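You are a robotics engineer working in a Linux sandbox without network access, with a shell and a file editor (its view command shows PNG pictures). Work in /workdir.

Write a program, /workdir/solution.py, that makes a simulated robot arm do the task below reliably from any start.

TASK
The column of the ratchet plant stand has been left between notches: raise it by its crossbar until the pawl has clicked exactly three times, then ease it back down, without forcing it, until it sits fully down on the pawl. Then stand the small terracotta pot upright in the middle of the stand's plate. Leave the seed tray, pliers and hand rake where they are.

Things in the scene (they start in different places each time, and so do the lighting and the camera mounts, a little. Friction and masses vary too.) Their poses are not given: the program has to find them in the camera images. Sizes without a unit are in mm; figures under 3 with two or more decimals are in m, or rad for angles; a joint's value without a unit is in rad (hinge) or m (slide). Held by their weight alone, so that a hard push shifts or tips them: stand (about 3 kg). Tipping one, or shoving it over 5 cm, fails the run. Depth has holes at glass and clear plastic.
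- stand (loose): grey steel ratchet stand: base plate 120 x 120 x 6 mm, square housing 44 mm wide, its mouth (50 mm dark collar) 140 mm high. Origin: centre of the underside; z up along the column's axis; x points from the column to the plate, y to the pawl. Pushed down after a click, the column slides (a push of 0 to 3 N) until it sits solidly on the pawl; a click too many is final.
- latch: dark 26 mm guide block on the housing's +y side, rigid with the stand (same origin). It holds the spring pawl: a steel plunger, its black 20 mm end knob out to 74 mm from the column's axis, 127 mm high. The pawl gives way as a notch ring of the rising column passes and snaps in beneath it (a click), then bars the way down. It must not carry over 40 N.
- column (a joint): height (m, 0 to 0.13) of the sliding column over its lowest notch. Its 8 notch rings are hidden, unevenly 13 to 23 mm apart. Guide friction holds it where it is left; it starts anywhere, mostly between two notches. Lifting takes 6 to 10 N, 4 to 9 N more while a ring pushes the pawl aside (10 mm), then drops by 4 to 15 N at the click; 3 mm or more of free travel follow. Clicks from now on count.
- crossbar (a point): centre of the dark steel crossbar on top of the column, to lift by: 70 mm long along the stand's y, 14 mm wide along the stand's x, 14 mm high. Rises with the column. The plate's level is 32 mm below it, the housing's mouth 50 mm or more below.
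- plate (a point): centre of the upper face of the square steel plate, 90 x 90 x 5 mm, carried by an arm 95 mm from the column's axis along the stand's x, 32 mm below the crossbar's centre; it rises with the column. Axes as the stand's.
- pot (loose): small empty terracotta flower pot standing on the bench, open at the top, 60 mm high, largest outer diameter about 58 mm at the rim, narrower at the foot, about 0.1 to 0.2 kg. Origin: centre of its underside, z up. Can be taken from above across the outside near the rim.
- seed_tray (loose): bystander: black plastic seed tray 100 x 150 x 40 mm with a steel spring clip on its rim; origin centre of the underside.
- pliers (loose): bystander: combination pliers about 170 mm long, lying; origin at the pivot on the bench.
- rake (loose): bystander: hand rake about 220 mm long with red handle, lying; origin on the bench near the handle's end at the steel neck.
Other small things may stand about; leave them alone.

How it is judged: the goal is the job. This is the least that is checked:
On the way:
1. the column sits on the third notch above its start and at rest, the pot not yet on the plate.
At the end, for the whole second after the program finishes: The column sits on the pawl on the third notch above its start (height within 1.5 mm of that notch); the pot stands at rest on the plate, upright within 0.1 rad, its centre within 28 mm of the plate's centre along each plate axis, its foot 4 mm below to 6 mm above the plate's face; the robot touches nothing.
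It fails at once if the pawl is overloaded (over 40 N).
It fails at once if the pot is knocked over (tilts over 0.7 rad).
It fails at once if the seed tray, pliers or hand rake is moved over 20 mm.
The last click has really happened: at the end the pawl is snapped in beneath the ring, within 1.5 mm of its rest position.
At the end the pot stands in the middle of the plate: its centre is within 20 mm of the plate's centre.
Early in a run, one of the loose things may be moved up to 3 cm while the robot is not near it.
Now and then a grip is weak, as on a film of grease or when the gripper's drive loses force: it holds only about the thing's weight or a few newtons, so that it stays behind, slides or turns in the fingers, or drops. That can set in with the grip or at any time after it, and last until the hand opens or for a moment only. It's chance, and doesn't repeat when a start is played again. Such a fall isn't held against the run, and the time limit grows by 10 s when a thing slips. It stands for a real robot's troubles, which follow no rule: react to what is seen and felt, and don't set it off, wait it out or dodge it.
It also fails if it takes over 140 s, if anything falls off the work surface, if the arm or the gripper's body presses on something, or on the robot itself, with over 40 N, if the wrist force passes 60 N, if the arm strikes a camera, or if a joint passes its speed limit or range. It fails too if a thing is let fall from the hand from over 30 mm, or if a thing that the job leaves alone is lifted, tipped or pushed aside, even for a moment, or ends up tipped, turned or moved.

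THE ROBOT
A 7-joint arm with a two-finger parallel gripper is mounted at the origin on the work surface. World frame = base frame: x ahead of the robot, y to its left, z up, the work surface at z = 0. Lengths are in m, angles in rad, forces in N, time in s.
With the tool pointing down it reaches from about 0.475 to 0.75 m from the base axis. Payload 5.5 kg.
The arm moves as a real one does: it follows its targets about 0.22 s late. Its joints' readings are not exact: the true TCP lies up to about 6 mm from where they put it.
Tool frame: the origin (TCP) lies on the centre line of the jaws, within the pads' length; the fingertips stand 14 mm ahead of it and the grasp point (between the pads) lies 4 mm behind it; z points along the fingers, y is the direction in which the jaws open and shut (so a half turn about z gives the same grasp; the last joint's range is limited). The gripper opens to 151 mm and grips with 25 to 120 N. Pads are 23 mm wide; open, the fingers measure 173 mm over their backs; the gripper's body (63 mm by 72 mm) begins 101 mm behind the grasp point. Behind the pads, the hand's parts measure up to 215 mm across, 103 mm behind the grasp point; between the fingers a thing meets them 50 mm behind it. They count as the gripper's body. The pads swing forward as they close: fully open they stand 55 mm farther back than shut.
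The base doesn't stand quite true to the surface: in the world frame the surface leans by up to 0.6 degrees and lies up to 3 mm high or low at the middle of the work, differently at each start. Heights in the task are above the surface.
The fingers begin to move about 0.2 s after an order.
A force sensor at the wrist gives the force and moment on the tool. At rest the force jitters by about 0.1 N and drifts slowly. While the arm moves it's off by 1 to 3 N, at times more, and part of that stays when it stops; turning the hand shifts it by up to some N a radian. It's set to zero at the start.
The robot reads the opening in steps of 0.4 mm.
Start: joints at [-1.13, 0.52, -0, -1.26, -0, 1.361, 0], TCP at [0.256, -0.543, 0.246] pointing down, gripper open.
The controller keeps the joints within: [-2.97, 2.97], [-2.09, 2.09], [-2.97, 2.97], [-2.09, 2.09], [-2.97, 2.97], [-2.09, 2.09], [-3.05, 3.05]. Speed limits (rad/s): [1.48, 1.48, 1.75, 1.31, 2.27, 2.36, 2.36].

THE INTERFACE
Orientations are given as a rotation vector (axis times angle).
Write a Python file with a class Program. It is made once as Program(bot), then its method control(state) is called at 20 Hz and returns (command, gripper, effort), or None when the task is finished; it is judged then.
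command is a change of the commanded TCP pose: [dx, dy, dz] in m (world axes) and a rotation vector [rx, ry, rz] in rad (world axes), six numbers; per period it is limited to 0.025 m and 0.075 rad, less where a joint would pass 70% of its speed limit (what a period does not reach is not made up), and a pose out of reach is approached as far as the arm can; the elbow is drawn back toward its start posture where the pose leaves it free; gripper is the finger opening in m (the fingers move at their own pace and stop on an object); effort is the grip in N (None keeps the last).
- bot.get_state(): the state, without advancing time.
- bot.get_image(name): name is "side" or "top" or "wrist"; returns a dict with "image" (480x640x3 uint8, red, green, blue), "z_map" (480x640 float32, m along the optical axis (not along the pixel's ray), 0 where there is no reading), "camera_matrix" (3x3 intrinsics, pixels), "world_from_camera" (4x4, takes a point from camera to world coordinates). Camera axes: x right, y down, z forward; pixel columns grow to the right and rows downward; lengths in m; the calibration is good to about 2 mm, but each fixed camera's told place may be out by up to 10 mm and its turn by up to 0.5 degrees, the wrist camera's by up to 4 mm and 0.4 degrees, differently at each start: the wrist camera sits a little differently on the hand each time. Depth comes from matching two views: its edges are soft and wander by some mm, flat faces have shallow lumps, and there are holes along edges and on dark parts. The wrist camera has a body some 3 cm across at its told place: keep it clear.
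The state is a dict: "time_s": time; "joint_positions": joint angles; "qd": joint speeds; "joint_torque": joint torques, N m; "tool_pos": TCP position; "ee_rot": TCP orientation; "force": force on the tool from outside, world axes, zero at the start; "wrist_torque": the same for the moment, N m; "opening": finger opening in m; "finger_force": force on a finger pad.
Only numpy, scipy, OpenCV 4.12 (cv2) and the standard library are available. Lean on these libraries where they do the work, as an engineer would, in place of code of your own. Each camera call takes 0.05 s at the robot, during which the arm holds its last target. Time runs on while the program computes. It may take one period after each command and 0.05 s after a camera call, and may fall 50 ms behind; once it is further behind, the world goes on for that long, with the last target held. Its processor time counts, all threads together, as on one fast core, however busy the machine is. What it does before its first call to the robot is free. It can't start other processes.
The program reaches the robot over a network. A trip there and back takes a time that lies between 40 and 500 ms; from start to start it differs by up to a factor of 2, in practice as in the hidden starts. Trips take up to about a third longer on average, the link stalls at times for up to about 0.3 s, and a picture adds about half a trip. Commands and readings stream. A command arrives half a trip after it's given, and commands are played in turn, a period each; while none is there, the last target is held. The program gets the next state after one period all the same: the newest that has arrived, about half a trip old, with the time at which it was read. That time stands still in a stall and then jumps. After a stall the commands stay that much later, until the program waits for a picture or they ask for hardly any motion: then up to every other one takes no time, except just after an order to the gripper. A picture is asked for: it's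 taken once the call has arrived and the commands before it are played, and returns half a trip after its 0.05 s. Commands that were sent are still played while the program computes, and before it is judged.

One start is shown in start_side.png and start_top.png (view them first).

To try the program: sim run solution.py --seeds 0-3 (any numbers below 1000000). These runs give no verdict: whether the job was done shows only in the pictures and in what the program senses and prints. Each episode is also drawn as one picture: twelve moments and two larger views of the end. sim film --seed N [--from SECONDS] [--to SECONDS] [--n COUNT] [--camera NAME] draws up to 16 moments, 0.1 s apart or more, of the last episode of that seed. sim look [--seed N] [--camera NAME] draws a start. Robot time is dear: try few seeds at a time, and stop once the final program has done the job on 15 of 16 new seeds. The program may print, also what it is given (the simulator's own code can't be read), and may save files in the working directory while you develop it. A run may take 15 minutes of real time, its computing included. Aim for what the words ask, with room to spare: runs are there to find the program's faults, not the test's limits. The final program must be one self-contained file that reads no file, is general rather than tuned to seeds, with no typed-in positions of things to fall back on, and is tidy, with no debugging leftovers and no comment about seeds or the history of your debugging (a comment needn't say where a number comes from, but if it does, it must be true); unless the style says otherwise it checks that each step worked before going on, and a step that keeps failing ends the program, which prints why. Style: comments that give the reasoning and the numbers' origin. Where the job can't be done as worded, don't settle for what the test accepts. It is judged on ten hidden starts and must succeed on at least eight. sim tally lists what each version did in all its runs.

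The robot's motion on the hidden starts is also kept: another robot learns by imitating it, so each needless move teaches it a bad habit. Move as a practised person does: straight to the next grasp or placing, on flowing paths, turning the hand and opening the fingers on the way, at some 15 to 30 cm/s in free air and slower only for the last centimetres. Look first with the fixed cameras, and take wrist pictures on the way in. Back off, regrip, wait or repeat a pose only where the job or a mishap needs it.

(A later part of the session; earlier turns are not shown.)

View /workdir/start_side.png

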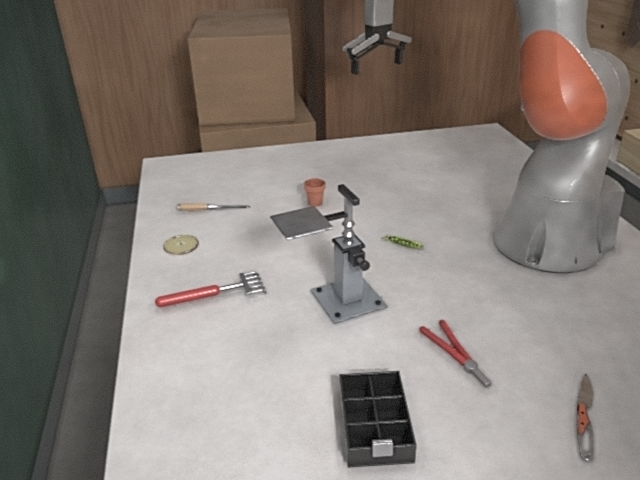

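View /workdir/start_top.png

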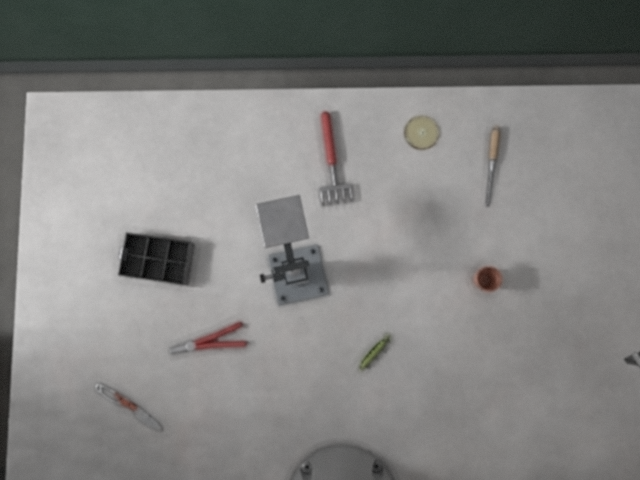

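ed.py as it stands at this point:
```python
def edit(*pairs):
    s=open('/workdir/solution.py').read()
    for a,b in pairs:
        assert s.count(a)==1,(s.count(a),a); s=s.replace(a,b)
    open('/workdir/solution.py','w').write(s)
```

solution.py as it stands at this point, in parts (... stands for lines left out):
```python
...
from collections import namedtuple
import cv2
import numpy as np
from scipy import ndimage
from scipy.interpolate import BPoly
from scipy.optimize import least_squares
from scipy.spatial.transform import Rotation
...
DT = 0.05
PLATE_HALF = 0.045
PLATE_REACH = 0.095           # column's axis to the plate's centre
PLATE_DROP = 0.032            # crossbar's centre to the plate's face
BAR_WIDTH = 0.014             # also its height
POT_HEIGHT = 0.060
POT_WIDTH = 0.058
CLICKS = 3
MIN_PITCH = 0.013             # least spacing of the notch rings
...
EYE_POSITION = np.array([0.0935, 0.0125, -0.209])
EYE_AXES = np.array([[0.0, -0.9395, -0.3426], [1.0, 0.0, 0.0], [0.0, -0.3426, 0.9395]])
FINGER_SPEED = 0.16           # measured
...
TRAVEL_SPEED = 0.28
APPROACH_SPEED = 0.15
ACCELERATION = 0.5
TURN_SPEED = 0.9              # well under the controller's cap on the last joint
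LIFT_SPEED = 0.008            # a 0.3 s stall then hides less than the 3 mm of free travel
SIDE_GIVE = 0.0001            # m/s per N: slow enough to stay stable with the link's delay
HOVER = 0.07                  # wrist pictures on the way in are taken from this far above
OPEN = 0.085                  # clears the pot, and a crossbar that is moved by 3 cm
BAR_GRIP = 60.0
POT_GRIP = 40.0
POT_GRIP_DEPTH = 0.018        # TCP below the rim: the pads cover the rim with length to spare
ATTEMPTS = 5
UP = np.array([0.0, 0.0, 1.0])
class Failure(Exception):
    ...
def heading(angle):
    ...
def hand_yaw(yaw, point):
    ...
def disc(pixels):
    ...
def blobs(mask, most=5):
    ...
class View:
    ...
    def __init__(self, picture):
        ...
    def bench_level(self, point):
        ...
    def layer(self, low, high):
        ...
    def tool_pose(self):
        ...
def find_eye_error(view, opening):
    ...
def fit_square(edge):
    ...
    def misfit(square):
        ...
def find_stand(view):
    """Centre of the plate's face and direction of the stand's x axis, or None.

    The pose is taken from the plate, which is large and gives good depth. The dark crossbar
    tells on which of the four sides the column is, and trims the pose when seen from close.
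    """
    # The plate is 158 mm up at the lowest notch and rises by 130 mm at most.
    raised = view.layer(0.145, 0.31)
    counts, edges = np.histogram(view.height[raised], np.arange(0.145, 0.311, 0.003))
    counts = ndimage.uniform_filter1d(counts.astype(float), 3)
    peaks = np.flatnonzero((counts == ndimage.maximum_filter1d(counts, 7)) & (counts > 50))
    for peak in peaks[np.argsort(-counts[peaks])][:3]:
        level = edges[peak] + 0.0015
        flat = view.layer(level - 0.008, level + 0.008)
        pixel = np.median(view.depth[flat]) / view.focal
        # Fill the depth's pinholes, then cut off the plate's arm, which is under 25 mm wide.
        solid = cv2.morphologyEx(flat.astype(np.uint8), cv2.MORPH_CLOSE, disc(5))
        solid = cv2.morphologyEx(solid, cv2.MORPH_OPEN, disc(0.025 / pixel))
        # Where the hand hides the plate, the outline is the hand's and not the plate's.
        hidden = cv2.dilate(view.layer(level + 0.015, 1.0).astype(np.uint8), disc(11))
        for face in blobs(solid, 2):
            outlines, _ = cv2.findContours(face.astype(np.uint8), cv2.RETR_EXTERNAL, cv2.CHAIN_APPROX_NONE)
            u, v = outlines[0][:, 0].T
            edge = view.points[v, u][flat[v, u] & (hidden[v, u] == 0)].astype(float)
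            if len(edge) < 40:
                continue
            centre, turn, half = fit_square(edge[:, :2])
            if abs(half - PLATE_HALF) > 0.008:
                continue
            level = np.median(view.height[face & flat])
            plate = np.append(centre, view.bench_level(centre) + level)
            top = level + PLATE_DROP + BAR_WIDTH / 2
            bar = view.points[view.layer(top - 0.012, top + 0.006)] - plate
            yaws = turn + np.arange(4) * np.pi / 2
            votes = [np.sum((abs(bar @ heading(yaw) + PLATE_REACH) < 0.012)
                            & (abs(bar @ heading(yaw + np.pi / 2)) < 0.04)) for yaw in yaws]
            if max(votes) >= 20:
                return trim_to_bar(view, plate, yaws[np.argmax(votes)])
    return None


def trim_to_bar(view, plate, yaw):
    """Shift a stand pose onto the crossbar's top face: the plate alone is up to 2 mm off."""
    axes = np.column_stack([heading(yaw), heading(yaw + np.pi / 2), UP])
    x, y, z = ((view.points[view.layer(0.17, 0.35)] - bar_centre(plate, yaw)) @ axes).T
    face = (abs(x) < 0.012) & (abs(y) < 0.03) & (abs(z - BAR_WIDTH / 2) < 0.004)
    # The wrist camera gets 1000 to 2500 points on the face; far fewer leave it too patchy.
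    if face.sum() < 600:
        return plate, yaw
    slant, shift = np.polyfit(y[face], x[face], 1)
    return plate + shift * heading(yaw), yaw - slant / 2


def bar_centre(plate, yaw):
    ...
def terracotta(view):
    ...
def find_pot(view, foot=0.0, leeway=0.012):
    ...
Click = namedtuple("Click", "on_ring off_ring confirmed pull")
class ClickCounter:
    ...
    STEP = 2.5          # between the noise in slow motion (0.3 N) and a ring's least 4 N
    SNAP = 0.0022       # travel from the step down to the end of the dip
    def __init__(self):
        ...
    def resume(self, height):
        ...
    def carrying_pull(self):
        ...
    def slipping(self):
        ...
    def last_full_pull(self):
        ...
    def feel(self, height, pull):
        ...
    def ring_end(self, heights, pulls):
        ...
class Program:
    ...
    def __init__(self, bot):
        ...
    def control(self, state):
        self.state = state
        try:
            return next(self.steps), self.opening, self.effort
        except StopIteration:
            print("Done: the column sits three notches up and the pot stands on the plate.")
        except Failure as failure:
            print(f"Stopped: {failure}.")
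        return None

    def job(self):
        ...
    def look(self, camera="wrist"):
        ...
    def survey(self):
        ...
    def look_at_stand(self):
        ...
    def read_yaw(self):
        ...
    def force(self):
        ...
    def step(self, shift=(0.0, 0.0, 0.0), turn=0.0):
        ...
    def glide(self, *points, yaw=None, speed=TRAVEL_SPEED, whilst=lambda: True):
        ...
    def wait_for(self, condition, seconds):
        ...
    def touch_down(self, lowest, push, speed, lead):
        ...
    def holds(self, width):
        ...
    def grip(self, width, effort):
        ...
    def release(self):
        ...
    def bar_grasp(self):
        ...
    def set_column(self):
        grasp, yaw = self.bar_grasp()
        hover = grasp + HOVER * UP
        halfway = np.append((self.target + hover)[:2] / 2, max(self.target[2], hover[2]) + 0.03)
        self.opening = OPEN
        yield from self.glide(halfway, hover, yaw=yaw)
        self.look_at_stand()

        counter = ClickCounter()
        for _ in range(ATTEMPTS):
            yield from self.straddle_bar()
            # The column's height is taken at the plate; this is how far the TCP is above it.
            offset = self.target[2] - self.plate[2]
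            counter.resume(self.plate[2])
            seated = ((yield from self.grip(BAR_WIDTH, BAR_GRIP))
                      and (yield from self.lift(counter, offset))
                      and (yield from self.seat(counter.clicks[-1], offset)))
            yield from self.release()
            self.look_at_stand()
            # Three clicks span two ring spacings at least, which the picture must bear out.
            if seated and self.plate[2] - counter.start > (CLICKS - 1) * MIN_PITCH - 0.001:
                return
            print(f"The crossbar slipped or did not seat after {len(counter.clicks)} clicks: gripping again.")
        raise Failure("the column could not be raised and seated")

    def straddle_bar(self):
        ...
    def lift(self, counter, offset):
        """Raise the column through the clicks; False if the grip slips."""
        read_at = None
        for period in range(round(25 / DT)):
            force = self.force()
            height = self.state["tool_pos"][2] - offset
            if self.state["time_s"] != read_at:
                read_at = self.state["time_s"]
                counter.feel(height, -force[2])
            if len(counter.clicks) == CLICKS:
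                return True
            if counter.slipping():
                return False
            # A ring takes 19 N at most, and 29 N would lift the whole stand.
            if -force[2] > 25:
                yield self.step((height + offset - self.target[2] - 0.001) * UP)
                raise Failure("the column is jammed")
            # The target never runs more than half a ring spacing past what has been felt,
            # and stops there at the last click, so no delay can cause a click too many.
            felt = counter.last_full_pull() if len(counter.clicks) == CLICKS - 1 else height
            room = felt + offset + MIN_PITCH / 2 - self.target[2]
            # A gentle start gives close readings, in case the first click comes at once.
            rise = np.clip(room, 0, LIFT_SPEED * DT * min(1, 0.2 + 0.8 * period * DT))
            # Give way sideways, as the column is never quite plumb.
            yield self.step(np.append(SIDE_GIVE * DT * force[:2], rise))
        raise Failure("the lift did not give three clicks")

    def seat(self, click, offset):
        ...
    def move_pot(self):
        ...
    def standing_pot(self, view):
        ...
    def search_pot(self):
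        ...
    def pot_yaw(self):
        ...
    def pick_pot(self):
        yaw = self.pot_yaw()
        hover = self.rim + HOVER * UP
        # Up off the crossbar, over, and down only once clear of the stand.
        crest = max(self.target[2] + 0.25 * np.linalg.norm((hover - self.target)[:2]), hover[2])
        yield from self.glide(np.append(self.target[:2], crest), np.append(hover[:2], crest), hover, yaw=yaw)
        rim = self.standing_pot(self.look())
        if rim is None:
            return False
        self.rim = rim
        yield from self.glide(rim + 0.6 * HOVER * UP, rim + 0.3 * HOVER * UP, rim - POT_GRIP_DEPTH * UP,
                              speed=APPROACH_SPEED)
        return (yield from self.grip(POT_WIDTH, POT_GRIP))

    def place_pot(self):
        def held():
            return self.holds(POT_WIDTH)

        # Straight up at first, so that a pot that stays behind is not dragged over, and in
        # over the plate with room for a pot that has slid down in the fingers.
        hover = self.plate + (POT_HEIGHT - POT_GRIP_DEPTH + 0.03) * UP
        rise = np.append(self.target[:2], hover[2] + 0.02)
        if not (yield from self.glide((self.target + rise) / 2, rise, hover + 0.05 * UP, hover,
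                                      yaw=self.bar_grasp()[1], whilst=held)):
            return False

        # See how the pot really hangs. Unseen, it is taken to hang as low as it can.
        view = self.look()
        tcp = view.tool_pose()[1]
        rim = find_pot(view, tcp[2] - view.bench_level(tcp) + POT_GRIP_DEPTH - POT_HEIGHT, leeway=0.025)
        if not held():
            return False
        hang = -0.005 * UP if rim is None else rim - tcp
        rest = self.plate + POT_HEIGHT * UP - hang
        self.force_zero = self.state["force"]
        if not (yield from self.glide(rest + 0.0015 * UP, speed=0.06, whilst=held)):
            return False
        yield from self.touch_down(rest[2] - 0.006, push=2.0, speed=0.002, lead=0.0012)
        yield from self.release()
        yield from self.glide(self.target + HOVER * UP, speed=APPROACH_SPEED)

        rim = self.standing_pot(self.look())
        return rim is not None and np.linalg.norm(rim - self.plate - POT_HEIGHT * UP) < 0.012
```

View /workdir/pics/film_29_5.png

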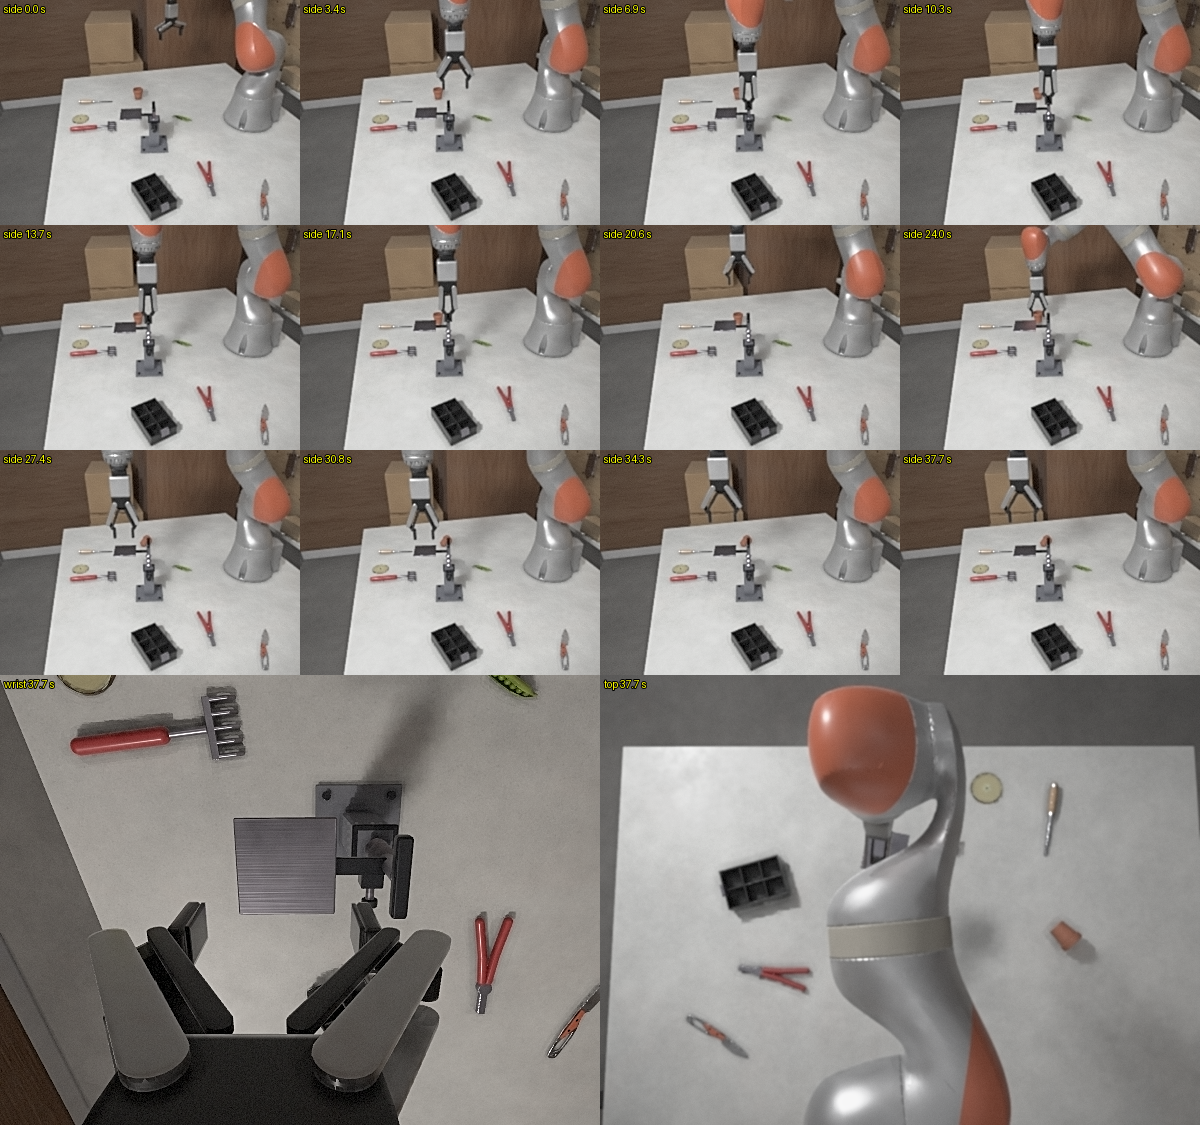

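```bash
cd /workdir; python3 - <<'E'
from ed import edit
edit(('''        if not held():
            return False
        hang''','''        if not held() or (rim is None and self.state["finger_force"] < 0.1):
            return False
        hang'''),
('''        yield from self.touch_down(rest[2] - 0.006, push=2.0, speed=0.002, lead=0.0012)
''','''        # 2 N is the weight of the heaviest pot. A weak grip may slide instead of passing that
        # on, but 6 mm beyond where it should touch the pot is down; the last picture decides.
        lowest = (self.plate[2] + POT_HEIGHT - POT_GRIP_DEPTH if rim is None else rest[2]) - 0.006
        if not (yield from self.touch_down(lowest, push=2.0, speed=0.002, lead=0.0012)):
            print("The pot's touch on the plate was not felt.")
'''),
('''(CLICKS - 1) * MIN_PITCH - 0.001:
''','''(CLICKS - 1) * MIN_PITCH - 0.001:
                heights = ", ".join(f"{1000 * (click.off_ring - counter.start):.1f}" for click in counter.clicks)
                print(f"Clicks felt at {heights} mm; column seen {1000 * (self.plate[2] - counter.start):.1f} mm up.")
'''),
('''            print("Done: the column sits three notches up and the pot stands on the plate.")
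''','''            off_centre = np.linalg.norm((self.rim - self.plate)[:2])
            print(f"Done: the pot stands {1000 * off_centre:.1f} mm from the plate's centre.")
'''),
('''        rim = self.standing_pot(self.look())
        return rim is not None and np.linalg.norm(rim - self.plate - POT_HEIGHT * UP) < 0.012
''','''        self.rim = self.standing_pot(self.look())
        return self.rim is not None and np.linalg.norm(self.rim - self.plate - POT_HEIGHT * UP) < 0.012
'''),
("# The plate is 158 mm up at the lowest notch and rises by 130 mm at most.","# The plate is 158 mm up or more (mouth 140 + 50 - 32) and has 130 mm of travel."),
("gets 1000 to 2500 points","mostly gets 1000 to 2500 points"),
('''            # The target never runs more than half a ring spacing past what has been felt,
            # and stops there at the last click, so no delay can cause a click too many.''','''            # The target never runs more than half a ring spacing past what has been felt,
            # and stops there at the last click, so a late reading does not carry it to a fourth.'''))
E
sed -n 1,60p solution.py; sed -n '/^class Program/,$p' solution.py; sim run solution.py --seeds 100-107
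```

```text
"""Raise a ratchet stand by three clicks, seat it on its pawl, and stand a pot on its plate.

The top camera gives rough places, wrist pictures on the way in give exact ones, and the
wrist force tells the clicks and the two touch-downs. Units are m, rad, N and s.
"""
from collections import namedtuple

import cv2
import numpy as np
from scipy import ndimage
from scipy.interpolate import BPoly
from scipy.optimize import least_squares
from scipy.spatial.transform import Rotation

# From the task's description.
DT = 0.05
PLATE_HALF = 0.045
PLATE_REACH = 0.095           # column's axis to the plate's centre
PLATE_DROP = 0.032            # crossbar's centre to the plate's face
BAR_WIDTH = 0.014             # also its height
POT_HEIGHT = 0.060
POT_WIDTH = 0.058
CLICKS = 3
MIN_PITCH = 0.013             # least spacing of the notch rings

# The wrist camera's told pose in the tool frame, read from the interface with the arm at rest.
EYE_POSITION = np.array([0.0935, 0.0125, -0.209])
EYE_AXES = np.array([[0.0, -0.9395, -0.3426], [1.0, 0.0, 0.0], [0.0, -0.3426, 0.9395]])

FINGER_SPEED = 0.16           # measured

# Chosen.
TRAVEL_SPEED = 0.28
APPROACH_SPEED = 0.15
ACCELERATION = 0.5
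TURN_SPEED = 0.9              # well under the controller's cap on the last joint
LIFT_SPEED = 0.008            # a 0.3 s stall then hides less than the 3 mm of free travel
SIDE_GIVE = 0.0001            # m/s per N: slow enough to stay stable with the link's delay
HOVER = 0.07                  # wrist pictures on the way in are taken from this far above
OPEN = 0.085                  # clears the pot, and a crossbar that is moved by 3 cm
BAR_GRIP = 60.0
POT_GRIP = 40.0
POT_GRIP_DEPTH = 0.018        # TCP below the rim: the pads cover the rim with length to spare
ATTEMPTS = 5

UP = np.array([0.0, 0.0, 1.0])


class Failure(Exception):
    """A step that cannot be put right: the program stops and prints the message."""


def heading(angle):
    return np.array([np.cos(angle), np.sin(angle), 0.0])


def hand_yaw(yaw, point):
    """Of a yaw and its half turn, which grip alike, the one to use at this point.

    The last joint then stays between -0.4 and 2.8 rad, and the hand turns little on its way
class Program:
    """The steps are generators that yield one command a period."""

    def __init__(self, bot):
        self.bot = bot
        self.state = bot.get_state()
        # The commanded pose: the hand always points down, and yaw is the heading of its x axis.
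        self.target = np.array(self.state["tool_pos"], float)
        self.yaw = self.read_yaw()
        self.opening, self.effort = self.state["opening"], BAR_GRIP
        self.eye_error = None
        self.force_zero = np.zeros(3)
        self.plate = self.stand_yaw = self.rim = None
        self.steps = self.job()

    def control(self, state):
        self.state = state
        try:
            return next(self.steps), self.opening, self.effort
        except StopIteration:
            off_centre = np.linalg.norm((self.rim - self.plate)[:2])
            print(f"Done: the pot stands {1000 * off_centre:.1f} mm from the plate's centre.")
        except Failure as failure:
            print(f"Stopped: {failure}.")
        return None

    def job(self):
        self.survey()
        yield from self.set_column()
        yield from self.move_pot()

    # Pictures

    def look(self, camera="wrist"):
        picture = self.bot.get_image(camera)
        self.state = self.bot.get_state()
        view = View(picture)
        if camera == "wrist":
            if self.eye_error is None:
                self.eye_error = find_eye_error(view, self.state["opening"])
            view.points -= (self.eye_error * view.tool_pose()[0][:, 1]).astype(np.float32)
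        return view

    def survey(self):
        """Rough places from above; the side camera only if that view misses something."""
        stand = None
        for camera in ("top", "side", "top"):
            view = self.look(camera)
            stand = stand or find_stand(view)
            if self.rim is None:
                self.rim = find_pot(view)
            if stand and self.rim is not None:
                self.plate, self.stand_yaw = stand
                return
        raise Failure(f"the fixed cameras do not show the {'pot' if stand else 'stand'}")

    def look_at_stand(self):
        for _ in range(3):
            stand = find_stand(self.look())
            if stand:
                self.plate, self.stand_yaw = stand
                return
        raise Failure("the wrist camera does not show the stand")

    # Motion

    def read_yaw(self):
        x, y, _ = Rotation.from_rotvec(self.state["ee_rot"]).apply([1, 0, 0])
        return np.arctan2(y, x)

    def force(self):
        return self.state["force"] - self.force_zero

    def step(self, shift=(0.0, 0.0, 0.0), turn=0.0):
        self.target = self.target + shift
        self.yaw += turn
        return np.array([*shift, 0.0, 0.0, turn])

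    def glide(self, *points, yaw=None, speed=TRAVEL_SPEED, whilst=lambda: True):
        """Follow the Bezier curve with these control points; False if `whilst` cut it short."""
        curve = BPoly(np.array([self.target, *points])[:, None], [0, 1])(np.linspace(0, 1, 100))
        arc = np.append(0, np.cumsum(np.linalg.norm(np.diff(curve, axis=0), axis=1)))
        turn = 0.0 if yaw is None else yaw - self.yaw
        # Constant speed with rounded ends; a short move never reaches the full speed.
        ramp = min(speed / ACCELERATION, np.sqrt(arc[-1] / ACCELERATION))
        cruise = max(arc[-1] / speed, abs(turn) / TURN_SPEED, ramp)
        shares = np.convolve(np.ones(int(cruise / DT) + 1), np.hanning(int(ramp / DT) + 3)[1:-1])
        shares /= shares.sum()
        for share, done in zip(shares, np.cumsum(shares)):
            if not whilst():
                return False
            point = [np.interp(done * arc[-1], arc, axis) for axis in curve.T]
            yield self.step(point - self.target, share * turn)
        return True

    def wait_for(self, condition, seconds):
        for _ in range(round(seconds / DT)):
            if condition():
                return True
            yield self.step()
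        return condition()

    def touch_down(self, lowest, push, speed, lead):
        """Creep down until something pushes back; False if the TCP gets to `lowest` first.

        A contact is felt over half a second late and loads up by about 20 N/mm (measured).
        Keeping the target within `lead` of the last read height bounds the force whatever
        the link does.
        """
        for _ in range(round(15 / DT)):
            height = self.state["tool_pos"][2]
            if self.force()[2] > push:
                # Take back the part of the target that lies beyond the contact.
                yield self.step(max(height - self.target[2] - 0.0001, 0) * UP)
                return True
            if height < lowest:
                break
            yield self.step(-np.clip(self.target[2] - (height - lead), 0, speed * DT) * UP)
        return False

    def holds(self, width):
        # The soft pads give by some 4 mm, and the pot tapers below its rim.
        return 0.85 * width - 0.006 < self.state["opening"] < width + 0.005

    def grip(self, width, effort):
        """Close on a thing; False if no firm grip comes of it.

        The wrist force is zeroed from the last readings before the pads meet the thing.
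        """
        self.effort = effort
        # Quickly to 4 mm short of the width, then gently through the pads' 4 mm of give.
        quick = [width + 0.004] * round((OPEN - width) / FINGER_SPEED / DT)
        orders = iter(quick + list(width + np.linspace(0.0025, -0.005, 6)))
        free = [self.state["force"]]
        for _ in range(round(2.5 / DT)):
            self.opening = next(orders, 0.0)
            # The pads swing forward as they squeeze, by about 1 mm at the pot's width and less
            # at the bar's. Rising with them keeps them from pressing the thing down.
            squeezing = 0 < self.opening < width
            yield self.step(squeezing * 0.00025 * width / POT_WIDTH * UP)
            if self.state["opening"] > width + 0.01:
                free.append(self.state["force"])
            if self.opening == 0 and self.state["finger_force"] > effort / 3 and self.holds(width):
                self.force_zero = np.median(free[-5:], axis=0)
                return True
        return False

    def release(self):
        """Open the fingers. They start 0.2 s after the order and are clear 0.15 s later."""
        self.opening = OPEN
        for _ in range(round(0.35 / DT)):
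            yield self.step()

    # The column

    def bar_grasp(self):
        """TCP and yaw that put the jaws across the crossbar's middle.

        With the TCP 2 mm below the bar's centre the pads cover the bar and the fingertips
        stay well above the plate's arm.
        """
        bar = bar_centre(self.plate, self.stand_yaw)
        return bar - 0.002 * UP, hand_yaw(self.stand_yaw - np.pi / 2, bar)

    def set_column(self):
        grasp, yaw = self.bar_grasp()
        hover = grasp + HOVER * UP
        halfway = np.append((self.target + hover)[:2] / 2, max(self.target[2], hover[2]) + 0.03)
        self.opening = OPEN
        yield from self.glide(halfway, hover, yaw=yaw)
        self.look_at_stand()

        counter = ClickCounter()
        for _ in range(ATTEMPTS):
            yield from self.straddle_bar()
            # The column's height is taken at the plate; this is how far the TCP is above it.
            offset = self.target[2] - self.plate[2]
            counter.resume(self.plate[2])
            seated = ((yield from self.grip(BAR_WIDTH, BAR_GRIP))
                      and (yield from self.lift(counter, offset))
                      and (yield from self.seat(counter.clicks[-1], offset)))
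            yield from self.release()
            self.look_at_stand()
            # Three clicks span two ring spacings at least, which the picture must bear out.
            if seated and self.plate[2] - counter.start > (CLICKS - 1) * MIN_PITCH - 0.001:
                heights = ", ".join(f"{1000 * (click.off_ring - counter.start):.1f}" for click in counter.clicks)
                print(f"Clicks felt at {heights} mm; column seen {1000 * (self.plate[2] - counter.start):.1f} mm up.")
                return
            print(f"The crossbar slipped or did not seat after {len(counter.clicks)} clicks: gripping again.")
        raise Failure("the column could not be raised and seated")

    def straddle_bar(self):
        """Bring the open jaws round the crossbar, until a picture shows it has stayed put."""
        for _ in range(ATTEMPTS):
            grasp, yaw = self.bar_grasp()
            above = np.append(grasp[:2], (self.target[2] + grasp[2]) / 2)
            yield from self.glide(above, grasp, yaw=yaw, speed=APPROACH_SPEED)
            self.look_at_stand()
            seen, yaw = self.bar_grasp()
            if np.linalg.norm((seen - grasp)[:2]) < 0.002:
                yield from self.glide(seen, yaw=yaw)
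                return
        raise Failure("the stand does not stay in one place")

    def lift(self, counter, offset):
        """Raise the column through the clicks; False if the grip slips."""
        read_at = None
        for period in range(round(25 / DT)):
            force = self.force()
            height = self.state["tool_pos"][2] - offset
            if self.state["time_s"] != read_at:
                read_at = self.state["time_s"]
                counter.feel(height, -force[2])
            if len(counter.clicks) == CLICKS:
                return True
            if counter.slipping():
                return False
            # A ring takes 19 N at most, and 29 N would lift the whole stand.
            if -force[2] > 25:
                yield self.step((height + offset - self.target[2] - 0.001) * UP)
                raise Failure("the column is jammed")
            # The target never runs more than half a ring spacing past what has been felt,
            # and stops there at the last click, so a late reading does not carry it to a fourth.
            felt = counter.last_full_pull() if len(counter.clicks) == CLICKS - 1 else height
            room = felt + offset + MIN_PITCH / 2 - self.target[2]
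            # A gentle start gives close readings, in case the first click comes at once.
            rise = np.clip(room, 0, LIFT_SPEED * DT * min(1, 0.2 + 0.8 * period * DT))
            # Give way sideways, as the column is never quite plumb.
            yield self.step(np.append(SIDE_GIVE * DT * force[:2], rise))
        raise Failure("the lift did not give three clicks")

    def seat(self, click, offset):
        """Lower the column onto the pawl, found 1 to 2 mm above where the pull stepped down."""
        near = min(self.target[2], click.off_ring + offset + 0.002)
        yield from self.glide(np.append(self.target[:2], near), speed=LIFT_SPEED)
        # Sliding takes 3 N at most, so 5.5 N means that the pawl carries the column.
        return (yield from self.touch_down(click.on_ring + offset - 0.0015, push=5.5, speed=0.0008, lead=0.0006))

    # The pot

    def move_pot(self):
        for _ in range(ATTEMPTS):
            if (yield from self.pick_pot()) and (yield from self.place_pot()):
                return
            print("The pot is not where it should be: looking for it again.")
            yield from self.release()
            self.search_pot()
        raise Failure("the pot could not be stood in the middle of the plate")

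    def standing_pot(self, view):
        """Rim of the pot if it stands on the bench or on the plate, else None."""
        rim = find_pot(view)
        return find_pot(view, self.plate[2] - view.bench_level(self.plate)) if rim is None else rim

    def search_pot(self):
        for camera in ("wrist", "top", "side") * 2:
            self.rim = self.standing_pot(self.look(camera))
            if self.rim is not None:
                return
        raise Failure("no camera shows the pot standing upright")

    def pot_yaw(self):
        """The pot is round, so the hand turns only to keep its wide side off the stand."""
        if self.rim[2] > self.plate[2]:
            return self.yaw
        parts = (self.plate, bar_centre(self.plate, self.stand_yaw))
        away = min(((self.rim - part)[:2] for part in parts), key=np.linalg.norm)
        # The plate's corners stand out 64 mm; the hand 36 mm one way and 108 mm the other.
        if np.linalg.norm(away) < 0.1:
            raise Failure("the pot stands too close to the stand to be taken from above")
        if np.linalg.norm(away) > 0.2:
            return self.yaw
        return hand_yaw(np.arctan2(away[1], away[0]), self.rim)

    def pick_pot(self):
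        yaw = self.pot_yaw()
        hover = self.rim + HOVER * UP
        # Up off the crossbar, over, and down only once clear of the stand.
        crest = max(self.target[2] + 0.25 * np.linalg.norm((hover - self.target)[:2]), hover[2])
        yield from self.glide(np.append(self.target[:2], crest), np.append(hover[:2], crest), hover, yaw=yaw)
        rim = self.standing_pot(self.look())
        if rim is None:
            return False
        self.rim = rim
        yield from self.glide(rim + 0.6 * HOVER * UP, rim + 0.3 * HOVER * UP, rim - POT_GRIP_DEPTH * UP,
                              speed=APPROACH_SPEED)
        return (yield from self.grip(POT_WIDTH, POT_GRIP))

    def place_pot(self):
        def held():
            return self.holds(POT_WIDTH)

        # Straight up at first, so that a pot that stays behind is not dragged over, and in
        # over the plate with room for a pot that has slid down in the fingers.
        hover = self.plate + (POT_HEIGHT - POT_GRIP_DEPTH + 0.03) * UP
        rise = np.append(self.target[:2], hover[2] + 0.02)
        if not (yield from self.glide((self.target + rise) / 2, rise, hover + 0.05 * UP, hover,
                                      yaw=self.bar_grasp()[1], whilst=held)):
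            return False

        # See how the pot really hangs. Unseen, it is taken to hang as low as it can.
        view = self.look()
        tcp = view.tool_pose()[1]
        rim = find_pot(view, tcp[2] - view.bench_level(tcp) + POT_GRIP_DEPTH - POT_HEIGHT, leeway=0.025)
        if not held() or (rim is None and self.state["finger_force"] < 0.1):
            return False
        hang = -0.005 * UP if rim is None else rim - tcp
        rest = self.plate + POT_HEIGHT * UP - hang
        self.force_zero = self.state["force"]
        if not (yield from self.glide(rest + 0.0015 * UP, speed=0.06, whilst=held)):
            return False
        # 2 N is the weight of the heaviest pot. A weak grip may slide instead of passing that
        # on, but 6 mm beyond where it should touch the pot is down; the last picture decides.
        lowest = (self.plate[2] + POT_HEIGHT - POT_GRIP_DEPTH if rim is None else rest[2]) - 0.006
        if not (yield from self.touch_down(lowest, push=2.0, speed=0.002, lead=0.0012)):
            print("The pot's touch on the plate was not felt.")
        yield from self.release()
        yield from self.glide(self.target + HOVER * UP, speed=APPROACH_SPEED)

        self.rim = self.standing_pot(self.look())
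        return self.rim is not None and np.linalg.norm(self.rim - self.plate - POT_HEIGHT * UP) < 0.012
seed 100: ran (27.67 s)
  peaks (forces smoothed over 0.04 s; joint_speed as a share of its limit): {'wrist_N': 13.8, 'joint_speed': 0.41}
  printed:
    Clicks felt at 6.6, 20.4, 33.7 mm; column seen 34.3 mm up.
    Done: the pot stands 0.6 mm from the plate's centre.
seed 101: ran (33.46 s)
  peaks (forces smoothed over 0.04 s; joint_speed as a share of its limit): {'wrist_N': 13.37, 'joint_speed': 0.34}
  printed:
    Clicks felt at 18.4, 41.6, 54.8 mm; column seen 55.1 mm up.
    Done: the pot stands 0.8 mm from the plate's centre.
seed 102: ran (30.42 s)
  peaks (forces smoothed over 0.04 s; joint_speed as a share of its limit): {'wrist_N': 13.88, 'joint_speed': 0.4}
  printed:
    Clicks felt at 12.9, 25.6, 40.1 mm; column seen 40.6 mm up.
    Done: the pot stands 0.7 mm from the plate's centre.
seed 103: ran (31.79 s)
  peaks (forces smoothed over 0.04 s; joint_speed as a share of its limit): {'wrist_N': 13.87, 'joint_speed': 0.32}
  printed:
    Clicks felt at 13.0, 26.7, 39.7 mm; column seen 40.5 mm up.
    Done: the pot stands 0.8 mm from the plate's centre.
seed 104: ran (30.58 s)
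  peaks (forces smoothed over 0.04 s; joint_speed as a share of its limit): {'wrist_N': 15.21, 'joint_speed': 0.41}
  printed:
    Clicks felt at 12.7, 35.4, 48.6 mm; column seen 49.2 mm up.
    Done: the pot stands 0.8 mm from the plate's centre.
seed 105: ran (32.3 s)
  peaks (forces smoothed over 0.04 s; joint_speed as a share of its limit): {'wrist_N': 13.83, 'joint_speed': 0.35}
  printed:
    Clicks felt at 11.0, 34.1, 47.3 mm; column seen 47.7 mm up.
    Done: the pot stands 0.5 mm from the plate's centre.
seed 106: ran (29.93 s)
  peaks (forces smoothed over 0.04 s; joint_speed as a share of its limit): {'wrist_N': 13.27, 'joint_speed': 0.35}
  printed:
    Clicks felt at 7.5, 21.4, 34.6 mm; column seen 35.3 mm up.
    Done: the pot stands 0.2 mm from the plate's centre.
seed 107: ran (29.24 s)
  peaks (forces smoothed over 0.04 s; joint_speed as a share of its limit): {'wrist_N': 14.39, 'joint_speed': 0.34}
  printed:
    Clicks felt at 6.6, 29.7, 42.4 mm; column seen 43.2 mm up.
    Done: the pot stands 0.2 mm from the plate's centre.
seed 100 drawn, picture: /workdir/pics/film_37_100.png
seed 101 drawn, picture: /workdir/pics/film_37_101.png
seed 102 drawn, picture: /workdir/pics/film_37_102.png
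seed 103 drawn, picture: /workdir/pics/film_37_103.png
seed 104 drawn, picture: /workdir/pics/film_37_104.png
seed 105 drawn, picture: /workdir/pics/film_37_105.png
seed 106 drawn, picture: /workdir/pics/film_37_106.png
seed 107 drawn, picture: /workdir/pics/film_37_107.png
8 run
```

```bash
cd /workdir; python3 - <<'E'
from ed import edit
edit(('''    def wait_for(self, condition, seconds):
        for _ in range(round(seconds / DT)):
            if condition():
                return True
            yield self.step()
        return condition()

''',''),
('''            if self.force()[2] > push:
''','''            # While the arm is still catching up with its target, the force may be 3 N off.
            doubt = 3.0 if height - self.target[2] > 0.003 else 0.0
            if self.force()[2] > push + doubt:
'''),
('found 1 to 2 mm above','found about 1 mm above'),
('A contact is felt over half a second late','A contact is felt about half a second late'))
E
sim run solution.py --seeds 200-207 | grep -v "printed:\|drawn"
```

```text
seed 200: ran (31.14 s)
  peaks (forces smoothed over 0.04 s; joint_speed as a share of its limit): {'wrist_N': 13.99, 'joint_speed': 0.41}
    Clicks felt at 21.4, 34.0, 48.1 mm; column seen 48.8 mm up.
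    Done: the pot stands 0.6 mm from the plate's centre.
seed 201: ran (29.88 s)
  peaks (forces smoothed over 0.04 s; joint_speed as a share of its limit): {'wrist_N': 13.23, 'joint_speed': 0.34}
    Clicks felt at 12.9, 26.2, 40.0 mm; column seen 40.7 mm up.
    Done: the pot stands 0.5 mm from the plate's centre.
seed 202: ran (33.62 s)
  peaks (forces smoothed over 0.04 s; joint_speed as a share of its limit): {'wrist_N': 13.52, 'joint_speed': 0.33}
    Clicks felt at 17.7, 41.1, 54.1 mm; column seen 54.7 mm up.
    Done: the pot stands 1.0 mm from the plate's centre.
seed 203: ran (31.41 s)
  peaks (forces smoothed over 0.04 s; joint_speed as a share of its limit): {'wrist_N': 13.7, 'joint_speed': 0.39}
    Clicks felt at 16.5, 39.6, 52.9 mm; column seen 53.5 mm up.
    Done: the pot stands 0.6 mm from the plate's centre.
seed 204: ran (33.21 s)
  peaks (forces smoothed over 0.04 s; joint_speed as a share of its limit): {'wrist_N': 13.74, 'joint_speed': 0.4}
    Clicks felt at 18.3, 39.0, 62.3 mm; column seen 62.9 mm up.
    Done: the pot stands 0.3 mm from the plate's centre.
seed 205: ran (31.76 s)
  peaks (forces smoothed over 0.04 s; joint_speed as a share of its limit): {'wrist_N': 13.87, 'joint_speed': 0.39}
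    Clicks felt at 9.3, 32.3, 45.4 mm; column seen 46.0 mm up.
    Done: the pot stands 0.8 mm from the plate's centre.
seed 206: ran (29.86 s)
  peaks (forces smoothed over 0.04 s; joint_speed as a share of its limit): {'wrist_N': 13.32, 'joint_speed': 0.37}
    Clicks felt at 10.9, 24.7, 37.6 mm; column seen 38.4 mm up.
    Done: the pot stands 0.6 mm from the plate's centre.
seed 207: ran (31.76 s)
  peaks (forces smoothed over 0.04 s; joint_speed as a share of its limit): {'wrist_N': 13.66, 'joint_speed': 0.35}
    Clicks felt at 6.4, 19.5, 33.3 mm; column seen 33.8 mm up.
    Done: the pot stands 0.6 mm from the plate's centre.
8 run
```

```bash
cd /workdir; sim run solution.py --seeds 208-215 | grep -v "printed:\|drawn"; python3 -c "
import cv2,glob,numpy as np
ims=[cv2.imread(glob.glob(f'pics/film_*_{s}.png')[0]) for s in range(200,216)]
t=[np.hstack([i[:225,:300],i[450:675,900:],cv2.resize(i[675:,:600],(300,225))]) for i in ims]
cv2.imwrite('m.png',np.vstack([np.hstack(t[k:k+2]) for k in range(0,16,2)]))"; sim tally | tail -8
```

View /workdir/m.png

```text
seed 208: ran (31.58 s)
  peaks (forces smoothed over 0.04 s; joint_speed as a share of its limit): {'wrist_N': 14.54, 'joint_speed': 0.34}
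    Clicks felt at 8.6, 22.6, 35.5 mm; column seen 36.0 mm up.
    Done: the pot stands 1.0 mm from the plate's centre.
seed 209: ran (31.55 s)
  peaks (forces smoothed over 0.04 s; joint_speed as a share of its limit): {'wrist_N': 13.65, 'joint_speed': 0.45}
    Clicks felt at 8.6, 30.2, 52.9 mm; column seen 53.5 mm up.
    Done: the pot stands 1.4 mm from the plate's centre.
seed 210: ran (31.92 s)
  peaks (forces smoothed over 0.04 s; joint_speed as a share of its limit): {'wrist_N': 13.12, 'joint_speed': 0.34}
    Clicks felt at 17.6, 39.0, 61.7 mm; column seen 62.5 mm up.
    Done: the pot stands 0.6 mm from the plate's centre.
seed 211: ran (32.74 s)
  peaks (forces smoothed over 0.04 s; joint_speed as a share of its limit): {'wrist_N': 13.7, 'joint_speed': 0.35}
    Clicks felt at 16.0, 39.2, 52.3 mm; column seen 53.0 mm up.
    Done: the pot stands 0.8 mm from the plate's centre.
seed 212: ran (28.94 s)
  peaks (forces smoothed over 0.04 s; joint_speed as a share of its limit): {'wrist_N': 13.39, 'joint_speed': 0.33}
    Clicks felt at 7.7, 28.8, 51.7 mm; column seen 52.5 mm up.
    Done: the pot stands 1.4 mm from the plate's centre.
seed 213: ran (31.56 s)
  peaks (forces smoothed over 0.04 s; joint_speed as a share of its limit): {'wrist_N': 13.68, 'joint_speed': 0.38}
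    Clicks felt at 11.2, 34.3, 47.1 mm; column seen 47.7 mm up.
    Done: the pot stands 1.0 mm from the plate's centre.
seed 214: ran (30.98 s)
  peaks (forces smoothed over 0.04 s; joint_speed as a share of its limit): {'wrist_N': 14.12, 'joint_speed': 0.33}
    Clicks felt at 7.7, 30.8, 43.9 mm; column seen 44.6 mm up.
    Done: the pot stands 1.7 mm from the plate's centre.
seed 215: ran (28.13 s)
  peaks (forces smoothed over 0.04 s; joint_speed as a share of its limit): {'wrist_N': 13.81, 'joint_speed': 0.32}
    Clicks felt at 4.0, 27.5, 40.2 mm; column seen 41.0 mm up.
    Done: the pot stands 1.3 mm from the plate's centre.
8 run
version 8, xi.py: 1 runs, on seeds 9; peak wrist force 15 N, highest fall 0 mm, largest shift of a thing to be left alone 0 mm
version 9, xi.py: 1 runs, on seeds 9; peak wrist force 14 N, highest fall 0 mm, largest shift of a thing to be left alone 0 mm
version 10, xi.py: 1 runs, on seeds 8; peak wrist force 14 N, highest fall 0 mm, largest shift of a thing to be left alone 0 mm
version 11, xi.py: 1 runs, on seeds 9; peak wrist force 14 N, highest fall 0 mm, largest shift of a thing to be left alone 0 mm
version 12, xi.py: 1 runs, on seeds 4; peak wrist force 14 N, highest fall 17 mm, largest shift of a thing to be left alone 0 mm
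version 13, xi.py: 1 runs, on seeds 5; peak wrist force 14 N, highest fall 68 mm, largest shift of a thing to be left alone 0 mm
version 14, solution.py: 8 runs, on seeds 100-107; peak wrist force 15 N, highest fall 0 mm, largest shift of a thing to be left alone 0 mm
version 15, solution.py as it stands: 16 runs, on seeds 200-215; peak wrist force 14 N, highest fall 0 mm, largest shift of a thing to be left alone 0 mm
```

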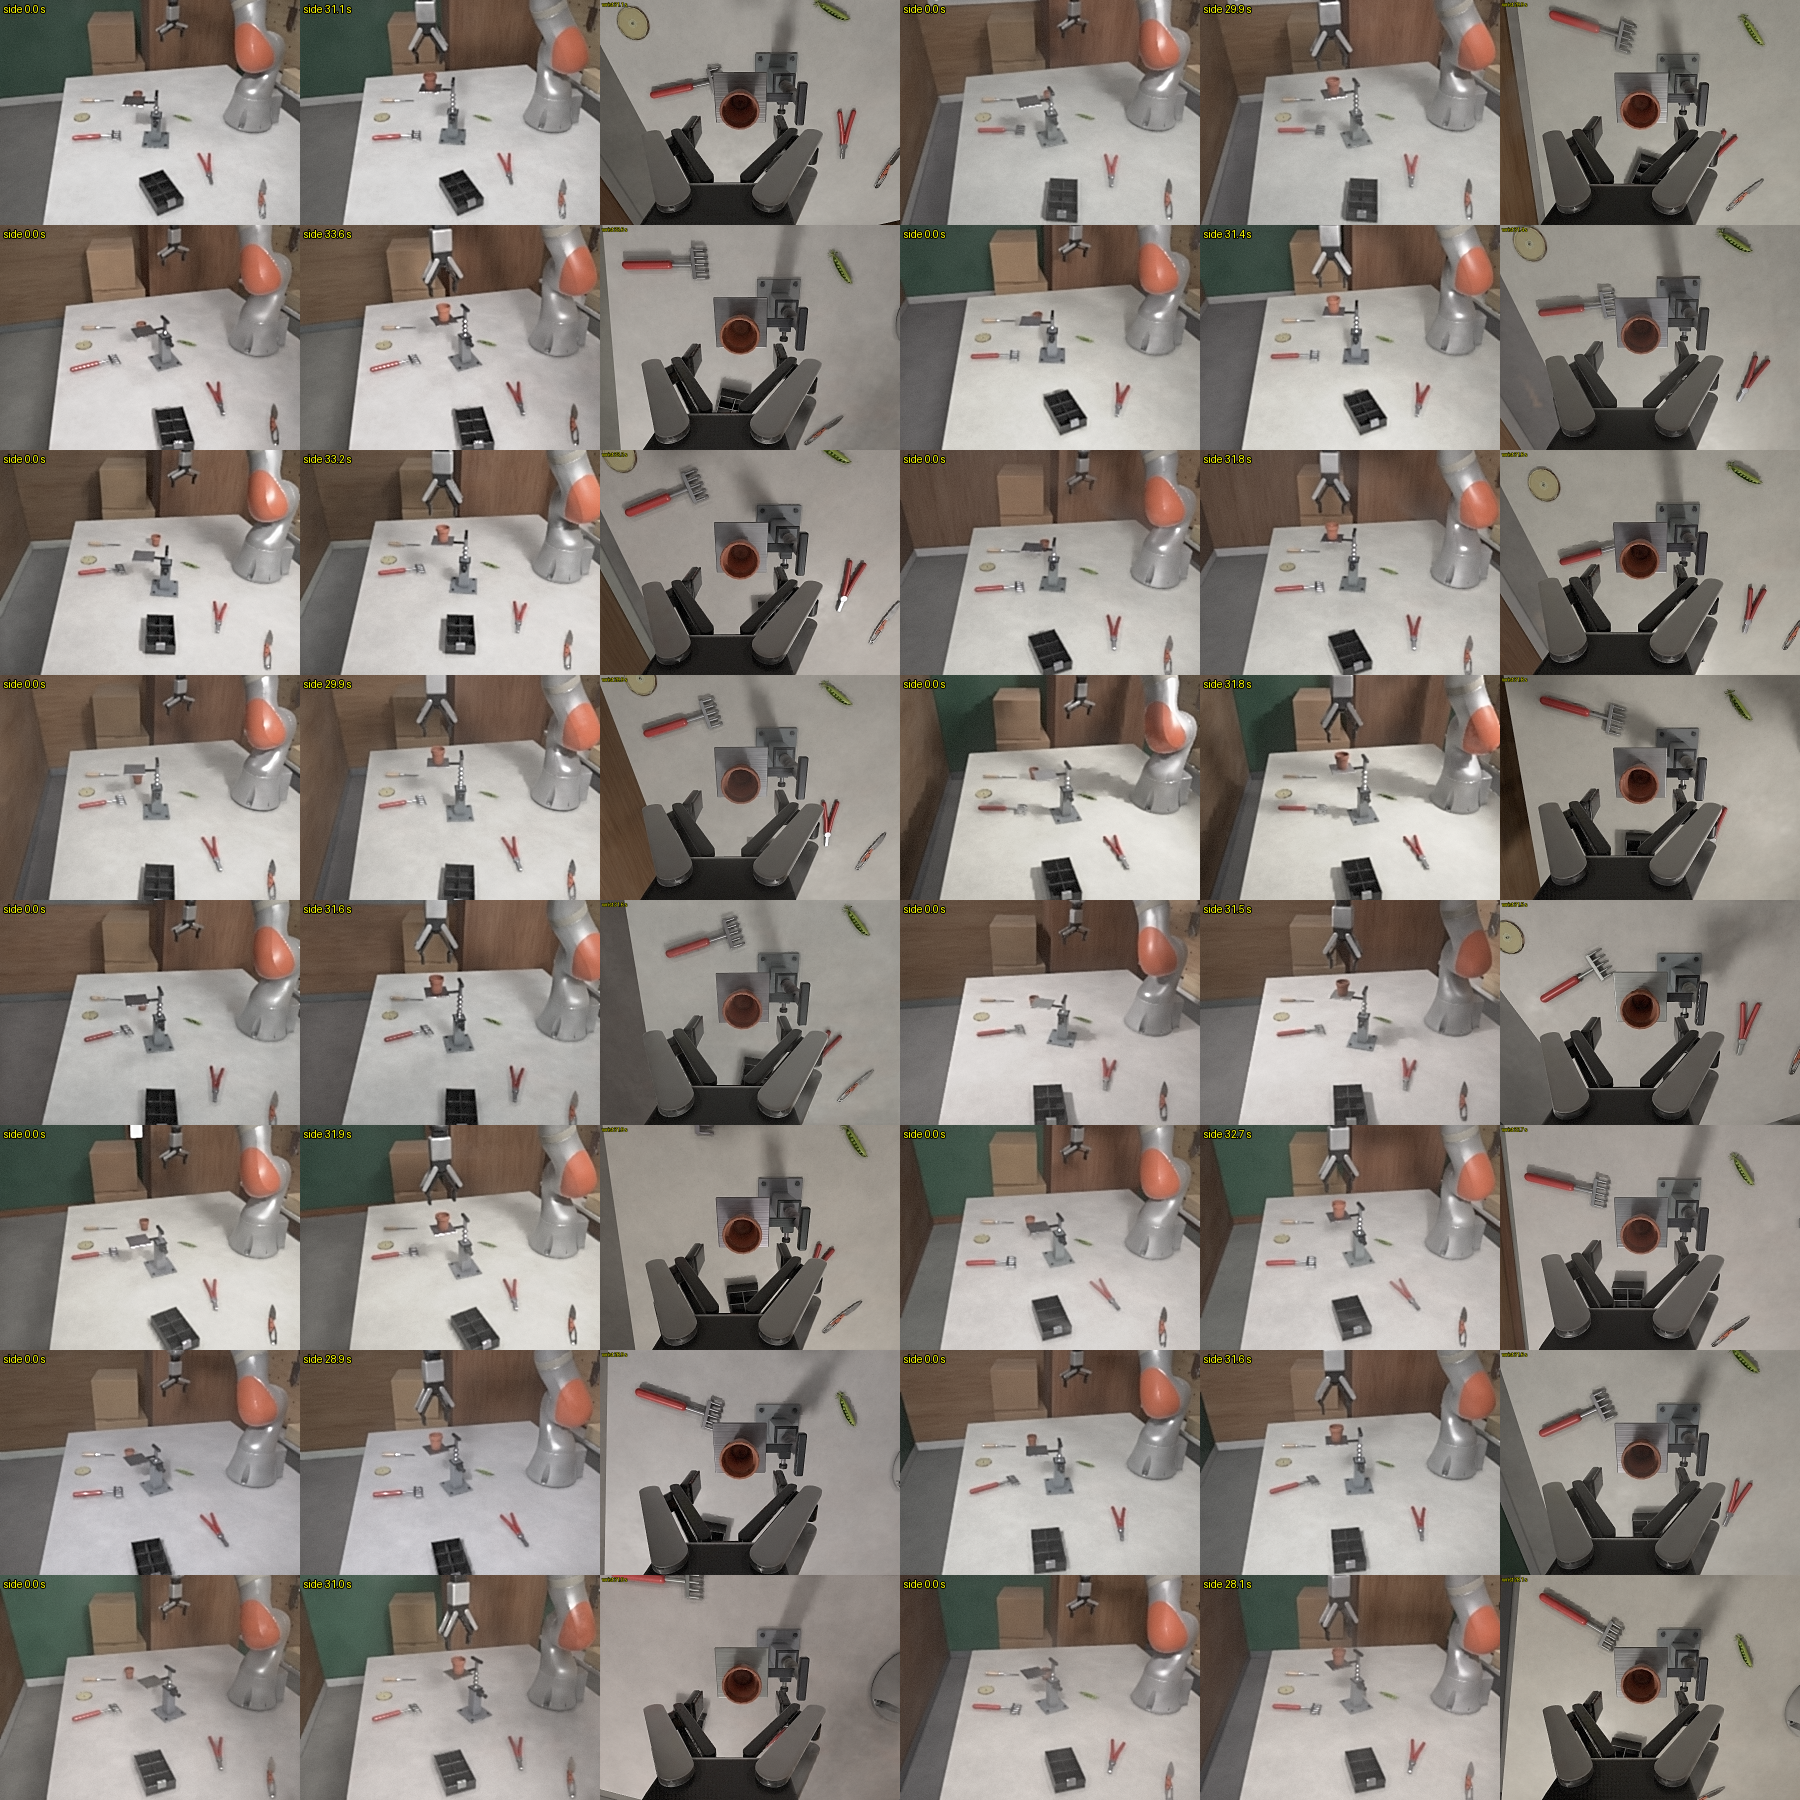

